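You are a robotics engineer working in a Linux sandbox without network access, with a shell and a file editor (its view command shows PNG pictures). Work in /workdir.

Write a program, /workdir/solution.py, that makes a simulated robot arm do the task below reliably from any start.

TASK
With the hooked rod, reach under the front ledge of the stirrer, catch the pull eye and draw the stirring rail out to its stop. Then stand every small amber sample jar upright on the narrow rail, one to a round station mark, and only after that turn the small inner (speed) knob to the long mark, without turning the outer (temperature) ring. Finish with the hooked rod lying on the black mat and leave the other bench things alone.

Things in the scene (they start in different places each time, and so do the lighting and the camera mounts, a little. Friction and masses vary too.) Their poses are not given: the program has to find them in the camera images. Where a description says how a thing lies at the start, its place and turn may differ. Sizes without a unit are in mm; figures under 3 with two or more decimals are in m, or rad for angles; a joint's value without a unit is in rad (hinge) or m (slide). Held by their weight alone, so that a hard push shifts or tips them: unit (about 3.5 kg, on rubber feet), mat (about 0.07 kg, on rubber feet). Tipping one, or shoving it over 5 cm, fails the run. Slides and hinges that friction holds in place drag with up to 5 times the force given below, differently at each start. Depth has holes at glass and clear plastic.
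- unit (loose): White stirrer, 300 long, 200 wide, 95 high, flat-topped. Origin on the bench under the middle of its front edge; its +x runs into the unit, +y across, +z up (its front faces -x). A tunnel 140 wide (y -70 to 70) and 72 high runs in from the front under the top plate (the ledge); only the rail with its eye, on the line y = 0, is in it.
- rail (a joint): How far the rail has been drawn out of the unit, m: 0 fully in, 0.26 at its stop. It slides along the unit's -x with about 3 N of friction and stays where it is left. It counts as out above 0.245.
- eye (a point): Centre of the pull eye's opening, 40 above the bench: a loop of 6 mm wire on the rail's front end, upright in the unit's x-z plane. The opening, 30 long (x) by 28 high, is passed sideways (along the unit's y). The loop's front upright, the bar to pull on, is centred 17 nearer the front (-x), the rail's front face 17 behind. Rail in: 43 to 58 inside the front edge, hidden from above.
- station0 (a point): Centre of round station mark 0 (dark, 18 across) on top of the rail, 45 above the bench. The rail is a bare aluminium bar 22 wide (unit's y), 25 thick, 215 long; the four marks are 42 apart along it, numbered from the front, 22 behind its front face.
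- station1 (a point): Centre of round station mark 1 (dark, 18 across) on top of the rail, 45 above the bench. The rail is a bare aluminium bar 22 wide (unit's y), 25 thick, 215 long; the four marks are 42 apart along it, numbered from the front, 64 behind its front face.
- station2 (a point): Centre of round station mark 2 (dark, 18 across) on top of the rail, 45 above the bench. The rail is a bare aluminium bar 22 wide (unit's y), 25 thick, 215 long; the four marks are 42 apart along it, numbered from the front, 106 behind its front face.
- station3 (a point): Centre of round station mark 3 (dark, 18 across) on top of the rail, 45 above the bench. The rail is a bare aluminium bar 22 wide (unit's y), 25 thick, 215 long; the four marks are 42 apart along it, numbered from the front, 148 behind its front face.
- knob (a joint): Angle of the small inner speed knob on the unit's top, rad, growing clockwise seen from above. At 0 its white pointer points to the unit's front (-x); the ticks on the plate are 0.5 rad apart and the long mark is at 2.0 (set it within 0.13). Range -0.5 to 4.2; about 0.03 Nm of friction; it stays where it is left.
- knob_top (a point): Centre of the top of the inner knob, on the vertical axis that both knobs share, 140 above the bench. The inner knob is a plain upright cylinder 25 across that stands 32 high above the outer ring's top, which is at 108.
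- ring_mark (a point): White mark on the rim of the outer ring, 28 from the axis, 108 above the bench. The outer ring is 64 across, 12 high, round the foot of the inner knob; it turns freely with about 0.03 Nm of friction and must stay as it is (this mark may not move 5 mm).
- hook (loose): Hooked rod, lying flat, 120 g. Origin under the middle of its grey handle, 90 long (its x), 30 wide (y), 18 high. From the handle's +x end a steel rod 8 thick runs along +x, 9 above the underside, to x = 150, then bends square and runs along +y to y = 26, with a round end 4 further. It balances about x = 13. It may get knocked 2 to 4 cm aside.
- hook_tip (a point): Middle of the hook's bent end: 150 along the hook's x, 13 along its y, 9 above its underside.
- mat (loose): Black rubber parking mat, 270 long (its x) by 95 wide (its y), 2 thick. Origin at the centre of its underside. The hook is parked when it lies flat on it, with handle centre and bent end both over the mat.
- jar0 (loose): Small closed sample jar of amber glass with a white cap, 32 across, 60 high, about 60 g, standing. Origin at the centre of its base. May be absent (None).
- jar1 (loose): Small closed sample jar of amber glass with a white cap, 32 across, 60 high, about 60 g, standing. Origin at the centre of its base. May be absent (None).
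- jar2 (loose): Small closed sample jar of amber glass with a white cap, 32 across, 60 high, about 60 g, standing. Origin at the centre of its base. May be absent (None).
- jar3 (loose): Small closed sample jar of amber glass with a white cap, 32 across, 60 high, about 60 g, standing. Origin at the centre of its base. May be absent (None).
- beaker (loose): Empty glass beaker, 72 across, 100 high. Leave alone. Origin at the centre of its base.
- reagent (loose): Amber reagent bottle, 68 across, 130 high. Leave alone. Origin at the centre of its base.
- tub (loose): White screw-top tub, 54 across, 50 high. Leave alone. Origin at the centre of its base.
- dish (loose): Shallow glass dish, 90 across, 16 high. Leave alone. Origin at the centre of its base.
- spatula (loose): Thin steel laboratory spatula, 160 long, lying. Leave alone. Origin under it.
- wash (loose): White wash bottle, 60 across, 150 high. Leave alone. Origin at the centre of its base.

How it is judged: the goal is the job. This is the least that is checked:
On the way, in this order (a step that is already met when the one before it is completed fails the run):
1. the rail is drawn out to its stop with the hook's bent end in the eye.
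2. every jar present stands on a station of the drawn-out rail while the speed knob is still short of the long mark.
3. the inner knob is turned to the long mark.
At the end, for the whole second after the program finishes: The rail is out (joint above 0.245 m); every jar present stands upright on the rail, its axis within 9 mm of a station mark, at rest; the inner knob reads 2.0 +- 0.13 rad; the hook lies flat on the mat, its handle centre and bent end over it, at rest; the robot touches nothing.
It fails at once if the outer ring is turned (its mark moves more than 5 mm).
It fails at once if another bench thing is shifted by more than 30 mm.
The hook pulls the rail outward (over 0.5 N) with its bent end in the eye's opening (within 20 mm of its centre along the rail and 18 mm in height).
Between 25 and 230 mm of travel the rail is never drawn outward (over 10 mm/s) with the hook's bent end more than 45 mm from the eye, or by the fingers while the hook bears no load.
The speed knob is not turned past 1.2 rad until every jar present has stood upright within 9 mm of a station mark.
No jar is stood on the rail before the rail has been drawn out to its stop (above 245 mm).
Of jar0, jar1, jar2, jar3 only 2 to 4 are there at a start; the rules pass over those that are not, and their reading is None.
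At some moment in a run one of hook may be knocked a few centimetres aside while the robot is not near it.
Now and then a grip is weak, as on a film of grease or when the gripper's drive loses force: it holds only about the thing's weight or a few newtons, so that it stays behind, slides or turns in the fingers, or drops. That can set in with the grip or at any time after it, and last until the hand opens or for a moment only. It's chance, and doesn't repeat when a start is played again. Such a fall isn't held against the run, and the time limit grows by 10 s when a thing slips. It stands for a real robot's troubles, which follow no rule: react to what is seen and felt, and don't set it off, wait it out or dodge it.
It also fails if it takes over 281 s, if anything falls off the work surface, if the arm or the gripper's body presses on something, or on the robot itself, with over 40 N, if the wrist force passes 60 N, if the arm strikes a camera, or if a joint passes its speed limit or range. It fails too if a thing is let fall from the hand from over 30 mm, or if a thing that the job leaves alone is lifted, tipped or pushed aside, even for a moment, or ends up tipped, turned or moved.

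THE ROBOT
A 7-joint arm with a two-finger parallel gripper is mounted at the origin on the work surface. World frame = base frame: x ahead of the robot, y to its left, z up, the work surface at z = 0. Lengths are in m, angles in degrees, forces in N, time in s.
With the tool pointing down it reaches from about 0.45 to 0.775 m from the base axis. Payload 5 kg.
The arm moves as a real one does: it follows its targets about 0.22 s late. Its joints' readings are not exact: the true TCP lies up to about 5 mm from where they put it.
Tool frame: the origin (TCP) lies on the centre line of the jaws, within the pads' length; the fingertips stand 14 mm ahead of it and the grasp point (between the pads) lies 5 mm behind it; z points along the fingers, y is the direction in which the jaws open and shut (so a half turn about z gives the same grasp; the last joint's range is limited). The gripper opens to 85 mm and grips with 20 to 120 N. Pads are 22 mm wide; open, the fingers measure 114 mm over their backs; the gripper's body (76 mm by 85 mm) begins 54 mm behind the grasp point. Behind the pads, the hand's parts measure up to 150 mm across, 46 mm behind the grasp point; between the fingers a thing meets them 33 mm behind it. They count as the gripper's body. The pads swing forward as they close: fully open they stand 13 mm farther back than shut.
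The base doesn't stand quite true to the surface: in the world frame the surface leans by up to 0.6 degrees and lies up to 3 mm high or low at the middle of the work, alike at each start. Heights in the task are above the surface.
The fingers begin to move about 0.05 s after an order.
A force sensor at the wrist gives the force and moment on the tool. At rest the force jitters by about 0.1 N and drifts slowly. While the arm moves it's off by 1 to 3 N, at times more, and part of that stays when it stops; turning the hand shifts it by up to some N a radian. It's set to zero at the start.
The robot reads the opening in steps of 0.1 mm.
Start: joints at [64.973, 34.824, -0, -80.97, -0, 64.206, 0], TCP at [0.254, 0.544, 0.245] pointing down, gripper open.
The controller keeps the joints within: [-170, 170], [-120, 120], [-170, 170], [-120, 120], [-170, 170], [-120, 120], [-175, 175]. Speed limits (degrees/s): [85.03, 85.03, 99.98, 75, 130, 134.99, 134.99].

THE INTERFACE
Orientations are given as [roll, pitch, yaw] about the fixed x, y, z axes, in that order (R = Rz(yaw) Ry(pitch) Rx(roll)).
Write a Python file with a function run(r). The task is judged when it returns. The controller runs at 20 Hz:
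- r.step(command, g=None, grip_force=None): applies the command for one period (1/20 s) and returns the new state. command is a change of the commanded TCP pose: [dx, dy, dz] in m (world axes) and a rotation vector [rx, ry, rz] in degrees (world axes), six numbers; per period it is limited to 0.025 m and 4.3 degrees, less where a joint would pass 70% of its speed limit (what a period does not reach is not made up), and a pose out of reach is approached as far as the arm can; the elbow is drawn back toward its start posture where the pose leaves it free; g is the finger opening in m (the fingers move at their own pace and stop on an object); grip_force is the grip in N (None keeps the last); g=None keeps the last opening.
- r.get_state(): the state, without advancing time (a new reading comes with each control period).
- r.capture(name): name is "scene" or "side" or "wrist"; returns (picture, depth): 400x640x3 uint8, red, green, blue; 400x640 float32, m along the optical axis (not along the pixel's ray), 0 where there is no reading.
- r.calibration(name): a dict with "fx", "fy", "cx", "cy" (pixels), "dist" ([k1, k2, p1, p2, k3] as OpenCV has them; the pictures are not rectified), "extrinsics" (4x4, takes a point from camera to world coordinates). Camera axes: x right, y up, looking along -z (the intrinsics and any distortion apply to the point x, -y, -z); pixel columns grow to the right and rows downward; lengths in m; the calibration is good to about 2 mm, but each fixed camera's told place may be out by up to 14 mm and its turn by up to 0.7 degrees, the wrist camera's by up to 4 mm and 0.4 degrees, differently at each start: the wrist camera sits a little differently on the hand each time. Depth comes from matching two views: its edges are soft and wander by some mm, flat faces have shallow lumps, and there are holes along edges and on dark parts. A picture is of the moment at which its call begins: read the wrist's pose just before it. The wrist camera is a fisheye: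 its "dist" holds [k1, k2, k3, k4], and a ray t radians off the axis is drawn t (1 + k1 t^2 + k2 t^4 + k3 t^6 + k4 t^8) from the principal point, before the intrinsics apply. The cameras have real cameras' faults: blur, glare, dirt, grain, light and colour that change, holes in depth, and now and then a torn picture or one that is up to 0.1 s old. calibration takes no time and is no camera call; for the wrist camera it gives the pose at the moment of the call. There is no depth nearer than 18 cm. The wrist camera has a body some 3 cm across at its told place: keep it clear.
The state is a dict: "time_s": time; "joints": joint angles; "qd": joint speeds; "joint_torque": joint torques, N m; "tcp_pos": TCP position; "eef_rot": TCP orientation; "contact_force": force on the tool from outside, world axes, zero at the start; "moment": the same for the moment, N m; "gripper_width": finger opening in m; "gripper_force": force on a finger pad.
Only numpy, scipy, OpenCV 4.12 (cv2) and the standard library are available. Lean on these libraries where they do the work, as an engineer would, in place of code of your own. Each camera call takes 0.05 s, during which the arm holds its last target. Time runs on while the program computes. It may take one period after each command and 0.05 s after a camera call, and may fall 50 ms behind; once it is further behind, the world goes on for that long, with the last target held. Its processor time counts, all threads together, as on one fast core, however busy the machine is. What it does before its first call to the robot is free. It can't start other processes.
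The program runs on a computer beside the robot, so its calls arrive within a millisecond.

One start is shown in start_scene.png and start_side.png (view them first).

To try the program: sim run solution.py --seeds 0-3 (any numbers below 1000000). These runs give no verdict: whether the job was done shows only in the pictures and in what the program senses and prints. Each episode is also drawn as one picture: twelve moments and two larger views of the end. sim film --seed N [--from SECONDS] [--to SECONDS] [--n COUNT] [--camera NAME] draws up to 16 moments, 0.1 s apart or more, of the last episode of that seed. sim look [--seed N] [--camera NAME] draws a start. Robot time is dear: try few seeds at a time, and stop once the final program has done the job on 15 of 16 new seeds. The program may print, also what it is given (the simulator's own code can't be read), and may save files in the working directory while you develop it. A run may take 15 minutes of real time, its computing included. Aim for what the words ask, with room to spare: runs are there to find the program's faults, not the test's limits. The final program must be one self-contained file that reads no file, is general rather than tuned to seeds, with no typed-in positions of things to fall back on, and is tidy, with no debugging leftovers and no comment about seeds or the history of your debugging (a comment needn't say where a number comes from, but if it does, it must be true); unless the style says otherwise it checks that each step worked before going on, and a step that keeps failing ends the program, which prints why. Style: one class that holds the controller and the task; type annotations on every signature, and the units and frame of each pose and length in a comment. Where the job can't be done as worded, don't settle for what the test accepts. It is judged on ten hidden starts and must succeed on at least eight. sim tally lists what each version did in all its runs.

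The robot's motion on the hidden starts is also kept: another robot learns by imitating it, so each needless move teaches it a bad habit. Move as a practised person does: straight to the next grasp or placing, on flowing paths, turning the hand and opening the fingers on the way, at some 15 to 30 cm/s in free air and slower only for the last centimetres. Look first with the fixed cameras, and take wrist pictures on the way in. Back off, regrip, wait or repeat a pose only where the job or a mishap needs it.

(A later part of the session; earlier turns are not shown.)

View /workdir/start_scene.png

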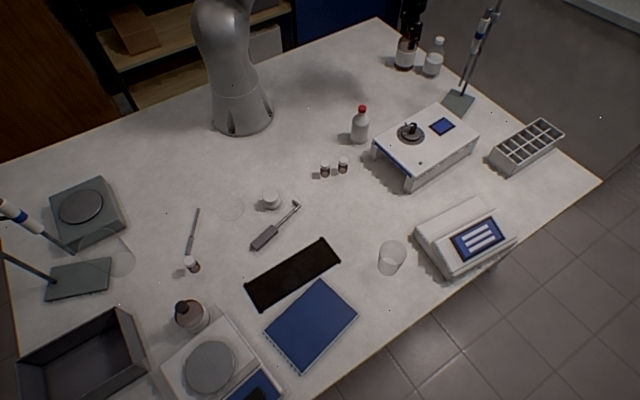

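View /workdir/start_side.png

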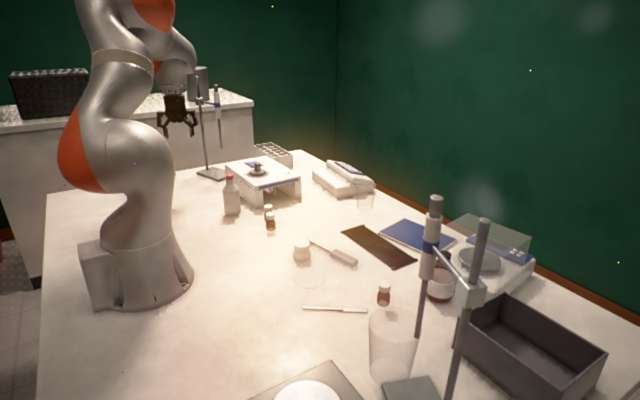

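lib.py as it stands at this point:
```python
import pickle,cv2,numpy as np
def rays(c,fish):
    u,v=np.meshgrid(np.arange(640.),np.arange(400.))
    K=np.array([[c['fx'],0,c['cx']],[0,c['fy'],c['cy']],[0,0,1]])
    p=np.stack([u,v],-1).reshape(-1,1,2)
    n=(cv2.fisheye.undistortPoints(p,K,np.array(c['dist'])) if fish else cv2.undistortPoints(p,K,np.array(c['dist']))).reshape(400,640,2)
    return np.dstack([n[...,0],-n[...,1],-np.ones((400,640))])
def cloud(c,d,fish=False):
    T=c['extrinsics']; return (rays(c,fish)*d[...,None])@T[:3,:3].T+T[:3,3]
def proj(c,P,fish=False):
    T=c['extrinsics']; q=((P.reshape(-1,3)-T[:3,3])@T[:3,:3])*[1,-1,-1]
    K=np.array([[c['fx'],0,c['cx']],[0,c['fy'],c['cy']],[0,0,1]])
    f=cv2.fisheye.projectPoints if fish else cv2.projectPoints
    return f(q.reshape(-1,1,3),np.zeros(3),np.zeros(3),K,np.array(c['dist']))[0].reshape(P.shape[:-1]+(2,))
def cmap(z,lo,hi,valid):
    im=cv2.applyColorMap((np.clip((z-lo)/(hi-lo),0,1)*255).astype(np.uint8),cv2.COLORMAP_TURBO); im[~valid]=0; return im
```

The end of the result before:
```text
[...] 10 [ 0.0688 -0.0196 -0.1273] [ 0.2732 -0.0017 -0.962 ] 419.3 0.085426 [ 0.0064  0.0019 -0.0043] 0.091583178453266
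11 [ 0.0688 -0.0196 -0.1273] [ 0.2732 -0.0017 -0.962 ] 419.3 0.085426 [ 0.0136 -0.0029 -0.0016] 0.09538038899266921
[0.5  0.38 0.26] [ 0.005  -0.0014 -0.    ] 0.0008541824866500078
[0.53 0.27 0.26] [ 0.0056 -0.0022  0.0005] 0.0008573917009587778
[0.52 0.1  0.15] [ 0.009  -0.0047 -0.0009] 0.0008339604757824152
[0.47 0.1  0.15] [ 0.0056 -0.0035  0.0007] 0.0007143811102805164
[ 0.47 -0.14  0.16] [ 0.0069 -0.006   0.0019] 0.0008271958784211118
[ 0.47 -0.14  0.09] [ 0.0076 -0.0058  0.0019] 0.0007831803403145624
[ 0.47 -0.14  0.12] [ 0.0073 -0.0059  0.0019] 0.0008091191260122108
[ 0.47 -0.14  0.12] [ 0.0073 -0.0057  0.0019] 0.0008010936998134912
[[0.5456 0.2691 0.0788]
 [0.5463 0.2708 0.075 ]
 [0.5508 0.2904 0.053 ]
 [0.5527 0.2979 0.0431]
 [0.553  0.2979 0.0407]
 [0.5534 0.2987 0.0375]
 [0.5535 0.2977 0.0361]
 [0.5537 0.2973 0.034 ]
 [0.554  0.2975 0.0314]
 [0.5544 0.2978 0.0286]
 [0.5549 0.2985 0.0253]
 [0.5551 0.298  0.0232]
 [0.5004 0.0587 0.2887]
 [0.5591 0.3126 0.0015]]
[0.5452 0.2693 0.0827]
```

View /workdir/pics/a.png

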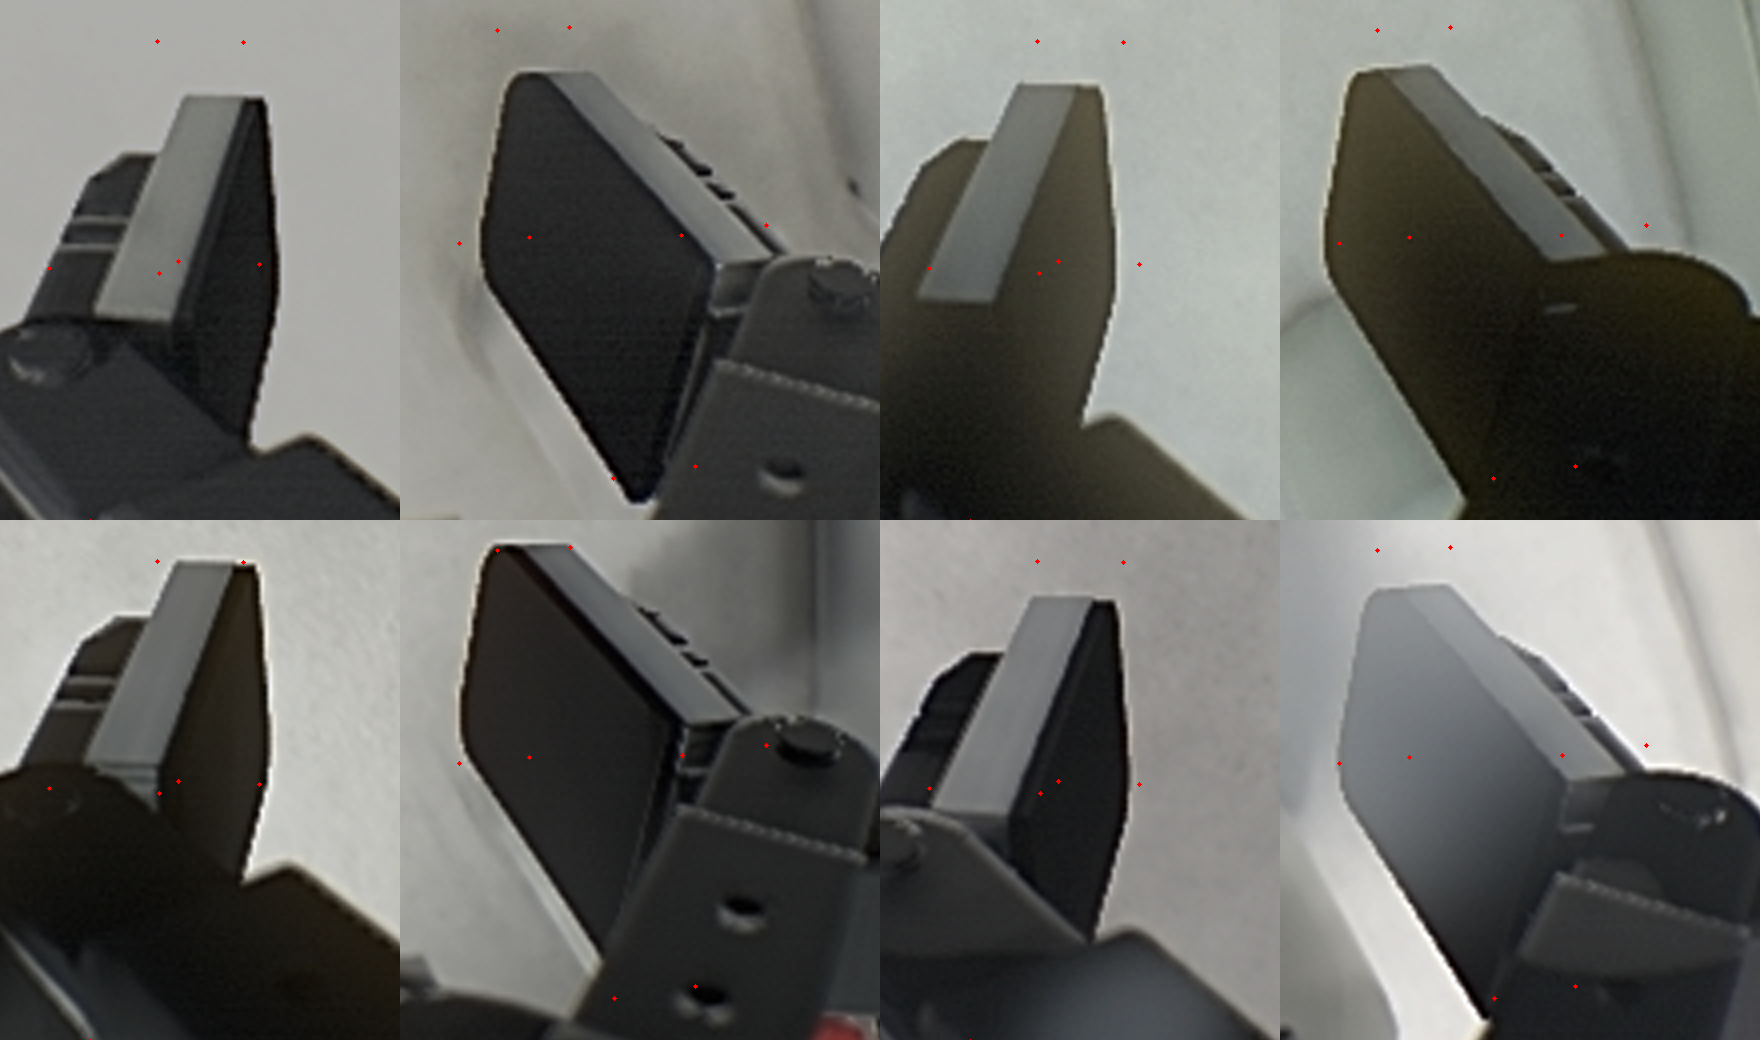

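```bash
cd /workdir; cat > v.py <<'E'
from lib import *
import time
from scipy.spatial.transform import Rotation as Ro
from scipy import optimize,ndimage
np.set_printoptions(suppress=True,precision=2)
ims=[];res=[]
for k in range(12):
  d=pickle.load(open(f'data/g{k}.pkl','rb')); c,fr=d['wrist'];s=d['state']
  T=np.eye(4);T[:3,:3]=Ro.from_euler('xyz',s['eef_rot'],degrees=True).as_matrix();T[:3,3]=s['tcp_pos']
  M=np.linalg.inv(T)@c['extrinsics'];c2=dict(c,extrinsics=M)
  h=s['gripper_width']/2;zt=.001;t=np.linspace(0,1,8)[:,None]
  pts=[];out=[]
  for sy in(-1,1):
    for a,b,o in (((.011,h+.002,zt),(.011,h+.006,zt),(1,0,1)),((.007,h,zt),(-.007,h,zt),(0,-1,1)),((-.011,h,zt-.005),(-.011,h,zt-.018),(-1,-1,0))):
        pts.append((np.array(a)*(1-t)+np.array(b)*t)*[1,sy,1]); out.append(np.tile(np.array(o)*[1,sy,1],(8,1)))
  pts=np.vstack(pts);out=np.vstack(out)*.0003
  row=[]
  for im,_ in fr:
    g=cv2.GaussianBlur(np.log(im.astype(np.float32).mean(2)+8),(0,0),.8)
    def score(D):
        q=pts[None]-D[:,None]
        a=proj(c2,q+out,True);b=proj(c2,q-out,True)
        f=lambda u:ndimage.map_coordinates(g,[u[...,1],u[...,0]],order=1)
        e=(f(a)-f(b)).reshape(len(D),6,8).mean(2)
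        return np.sqrt(np.maximum(e,0)+.01).sum(1)
    t0=time.time()
    best=np.zeros(3)
    for span,n in((.006,15),(.0008,7)):
        ax=np.linspace(-span,span,n);D=best+np.stack(np.meshgrid(ax,ax,ax),-1).reshape(-1,3)
        sc=score(D);best=D[sc.argmax()]
    row.append(best*1000)
  print(k,*row,sc.max(),time.time()-t0);res.append(row[0])
  big=cv2.resize(np.clip(im[...,::-1]*(170/np.median(im)),0,255).astype(np.uint8),None,fx=4,fy=4,interpolation=cv2.INTER_CUBIC)
  for u in proj(c2,pts-best,True): cv2.circle(big,tuple(((u+.375)*4).round().astype(int)),1,(0,0,255),-1)
  ims.append(np.hstack([big[250*4:380*4,220*4:280*4],big[250*4:380*4,475*4:535*4]]))
print(np.mean(res,0),np.std(res,0))
cv2.imwrite('pics/a.png',np.vstack([np.hstack(ims[i*4:i*4+4]) for i in range(3)]))
E
python3 v.py
```

View /workdir/pics/a.png

```text
0 [ 2.3  -1.71  0.27] [ 2.3  -1.71  0.27] [ 2.3  -1.71  0.27] 4.7024927 0.10245966911315918
1 [2.3  1.71 2.84] [2.04 1.71 3.37] [2.3  1.71 3.1 ] 3.6268547 0.08086490631103516
2 [ 4.34 -1.12  0.  ] [ 4.34 -1.12  0.  ] [ 4.61 -1.12  0.  ] 4.2403727 0.09492874145507812
3 [ 0.27 -0.86  0.86] [ 0.27 -0.86  0.86] [ 0.27 -0.86  0.86] 4.273952 0.09885787963867188
4 [-0.59 -0.59 -4.02] [-0.59 -0.59 -4.02] [-0.59 -0.59 -4.02] 4.6254654 0.10273122787475586
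5 [-1.45 -1.45 -0.8 ] [-1.45 -1.45 -0.8 ] [-1.45 -1.45 -0.8 ] 4.5092564 0.09923982620239258
6 [ 2.3  -1.71  2.57] [ 2.3  -1.71  2.57] [ 2.3  -1.71  2.57] 4.534395 0.08402109146118164
7 [2.04 0.59 0.8 ] [2.04 0.59 0.8 ] [2.04 0.59 0.8 ] 4.4245787 0.09412574768066406
8 [1.45 0.86 0.27] [1.45 0.86 0.27] [1.45 0.86 0.27] 3.6859398 0.09400057792663574
9 [ 0.86 -2.57  3.43] [ 0.86 -2.57  3.43] [ 0.86 -2.57  3.43] 3.9965916 0.0865793228149414
10 [ 2.3   1.71 -2.3 ] [ 2.3   1.71 -2.3 ] [ 2.3   1.71 -2.3 ] 5.3129363 0.10573792457580566
11 [ 3.43 -1.71 -1.71] [ 3.43 -1.71 -1.71] [ 3.43 -1.71 -1.71] 4.949219 0.10887360572814941
[ 1.63 -0.57  0.18] [1.57 1.38 2.09]
```

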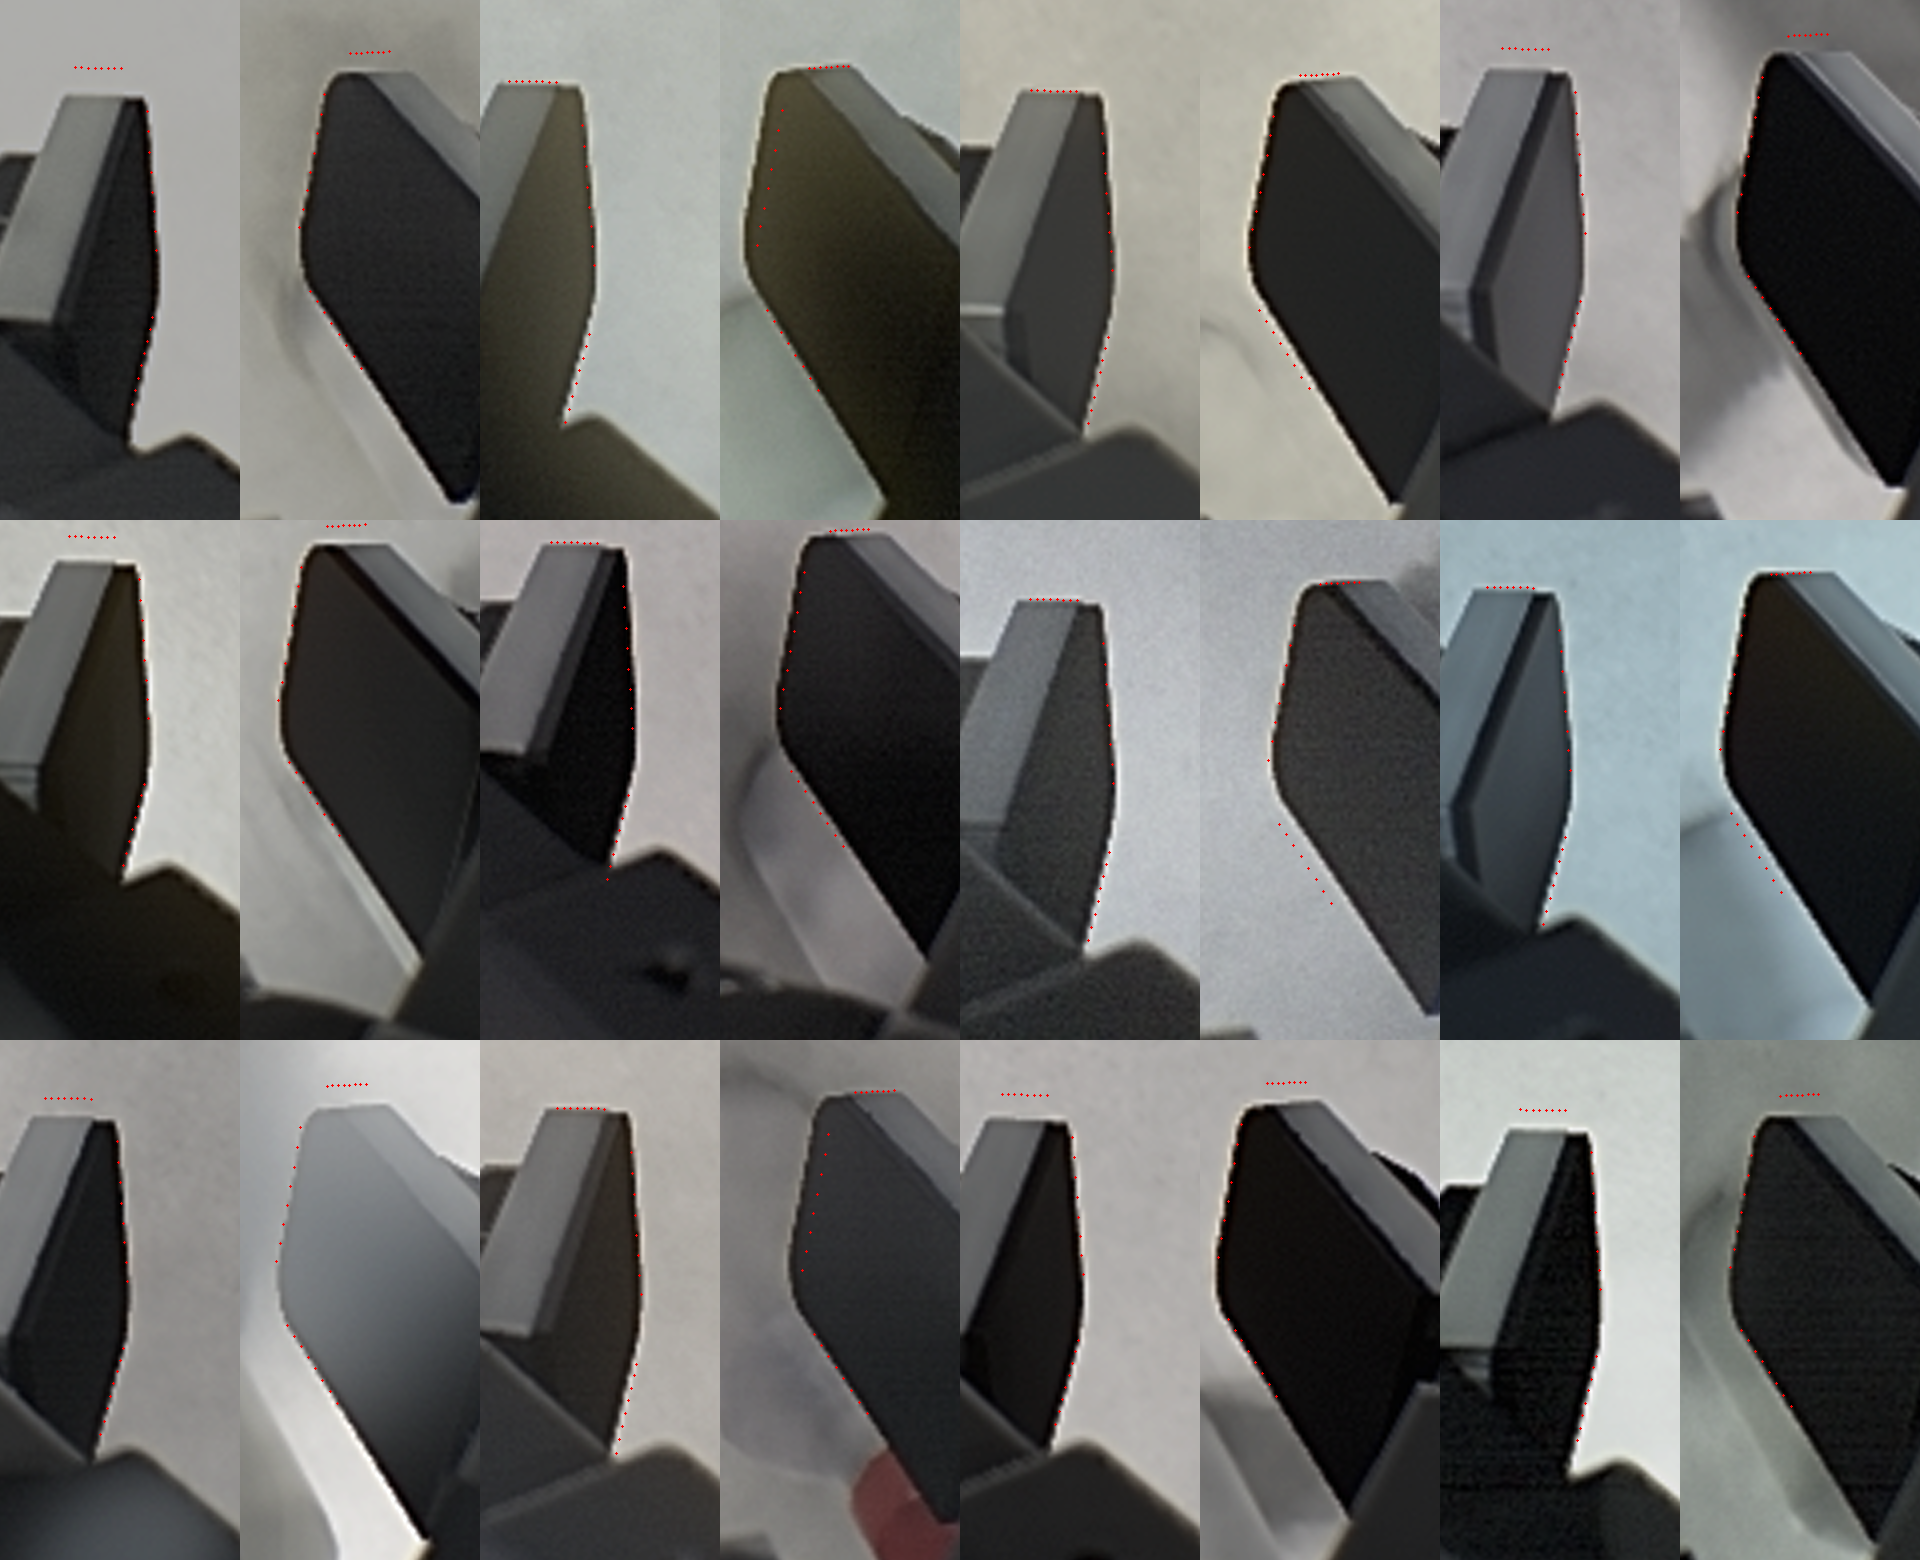

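```bash
cd /workdir; cat > v.py <<'E'
from lib import *
import time
from scipy.spatial.transform import Rotation as Ro
from scipy import optimize,ndimage
np.set_printoptions(suppress=True,precision=2,linewidth=200)
t=np.linspace(0,1,8)[:,None]
def model(h,xf=.011,xb=.011,zt=.001):
  pts=[]
  for sy in(-1,1):
    for a,b in (((xf,h+.002,zt),(xf,h+.005,zt)),((.004,h,zt),(-.004,h,zt)),((-xb,h,zt-.007),(-xb,h,zt-.015))):
        pts.append((np.array(a)*(1-t)+np.array(b)*t)*[1,sy,1])
  return np.array(pts)
obs=[]
for k in range(12):
  d=pickle.load(open(f'data/g{k}.pkl','rb')); c,fr=d['wrist'];s=d['state']
  T=np.eye(4);T[:3,:3]=Ro.from_euler('xyz',s['eef_rot'],degrees=True).as_matrix();T[:3,3]=s['tcp_pos']
  M=np.linalg.inv(T)@c['extrinsics'];c2=dict(c,extrinsics=M)
  h=s['gripper_width']/2
  g=cv2.GaussianBlur(np.log(fr[0][0].astype(np.float32).mean(2)+8),(0,0),.7)
  g=cv2.GaussianBlur((fr[0][0].astype(np.float32).mean(2)+8),(0,0),.7)
  D=np.zeros(3)
  for it in range(3):
    uv=proj(c2,model(h,.0100,.0100)-D,True);o=[];N=[]
    for i,e in enumerate(uv):
      n=(e[-1]-e[0])[::-1]*[1,-1];n/=np.linalg.norm(n)
      want=np.array([0,-1]) if i%3==0 else np.array([1 if e[0,0]<380 else -1,0])
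      n*=np.sign(n@want)
      ss=np.arange(-18,18,.25);q=e[None]+ss[:,None,None]*n
      pr=ndimage.map_coordinates(g,[q[...,1],q[...,0]],order=1).mean(1);gr=np.gradient(pr)
      j=np.flatnonzero(gr>.6*gr.max())[-1] if i%3==0 else gr.argmax()
      lo=max(j-8,0);w=np.maximum(gr[lo:j+9]-.4*gr[lo:j+9].max(),0); sft=(w*ss[lo:j+9]).sum()/w.sum()
      o.append((e.mean(0)+sft*n)@n);N.append(n)
    o=np.array(o);N=np.array(N)
    f=lambda D:(proj(c2,model(h,.01,.01)-D/1000,True).mean(1)*N).sum(1)-o
    r=optimize.least_squares(f,np.zeros(3),loss='soft_l1');D=r.x/1000
  print(k,r.x,r.fun);obs.append((o,N))
def F(x):
  p=x[:4]/1000;D=x[4:].reshape(12,3)
  return np.r_[np.concatenate([(proj(c2,model(h+p[3],*p[:3])-D[k]/1000,True).mean(1)*obs[k][1]).sum(1)-obs[k][0] for k in range(12)]),D.ravel()*.1,x[3]*2]
r=optimize.least_squares(F,np.r_[11,11,1,0,np.zeros(36)],loss='soft_l1')
print(r.x[:4]);print(np.c_[r.x[4:].reshape(12,3),r.fun[:72].reshape(12,6)])
E
python3 v.py
```

```text
0 [ 3.56 -1.87  0.25] [ 0.91  0.23 -0.19 -0.68 -0.25  0.31]
1 [ 2.93  1.97 -0.02] [ 0.36  0.12 -0.09 -0.23 -0.2   0.24]
2 [ 4.39 -1.19 -0.93] [-0.54 -0.19  0.18  0.54  0.11 -0.13]
3 [ 1.26 -0.77  0.69] [ 0.17  0.08 -0.08 -0.18 -0.03  0.04]
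4 [ 0.52 -0.7  -3.95] [ 0.69  0.21 -0.19 -0.58 -0.19  0.23]
5 [-1.27 -1.53 -2.66] [-0.5  -0.11  0.07  0.29  0.24 -0.32]
6 [ 1.4  -1.91  2.28] [ 0.35  0.12 -0.09 -0.19 -0.21  0.27]
7 [1.43 0.46 0.16] [ 0.49  0.13 -0.12 -0.48 -0.09  0.1 ]
8 [2.42 0.79 0.29] [-0.58 -0.21  0.19  0.5   0.19 -0.22]
9 [ 1.37 -2.25  0.43] [-0.11 -0.01  0.01  0.09  0.03 -0.03]
10 [ 3.65  1.8  -2.46] [ 0.45  0.12 -0.09 -0.27 -0.25  0.31]
11 [ 4.55 -1.67 -1.89] [-0.31 -0.18  0.17  0.28  0.12 -0.13]
[ 7.82 12.14  1.62 -0.01]
[[ 1.36 -1.85  0.89  0.89  0.23 -0.21 -0.71 -0.22  0.28]
 [ 0.74  1.98  0.62  0.34  0.13 -0.1  -0.25 -0.17  0.2 ]
 [ 2.19 -1.18 -0.28 -0.56 -0.19  0.16  0.52  0.13 -0.17]
 [-0.93 -0.75  1.32  0.15  0.09 -0.09 -0.19  0.    0.  ]
 [-1.67 -0.69 -3.29  0.66  0.21 -0.21 -0.61 -0.18  0.2 ]
 [-3.46 -1.52 -2.02 -0.53 -0.11  0.05  0.27  0.26 -0.36]
 [-0.78 -1.9   2.91  0.33  0.14 -0.1  -0.21 -0.17  0.24]
 [-0.75  0.47  0.8   0.47  0.14 -0.13 -0.5  -0.06  0.07]
 [ 0.24  0.8   0.93 -0.6  -0.2   0.18  0.48  0.22 -0.26]
 [-0.83 -2.24  1.07 -0.12  0.   -0.01  0.07  0.06 -0.07]
 [ 1.45  1.82 -1.81  0.43  0.13 -0.11 -0.29 -0.23  0.26]
 [ 2.35 -1.66 -1.23 -0.32 -0.18  0.15  0.27  0.13 -0.18]]
```

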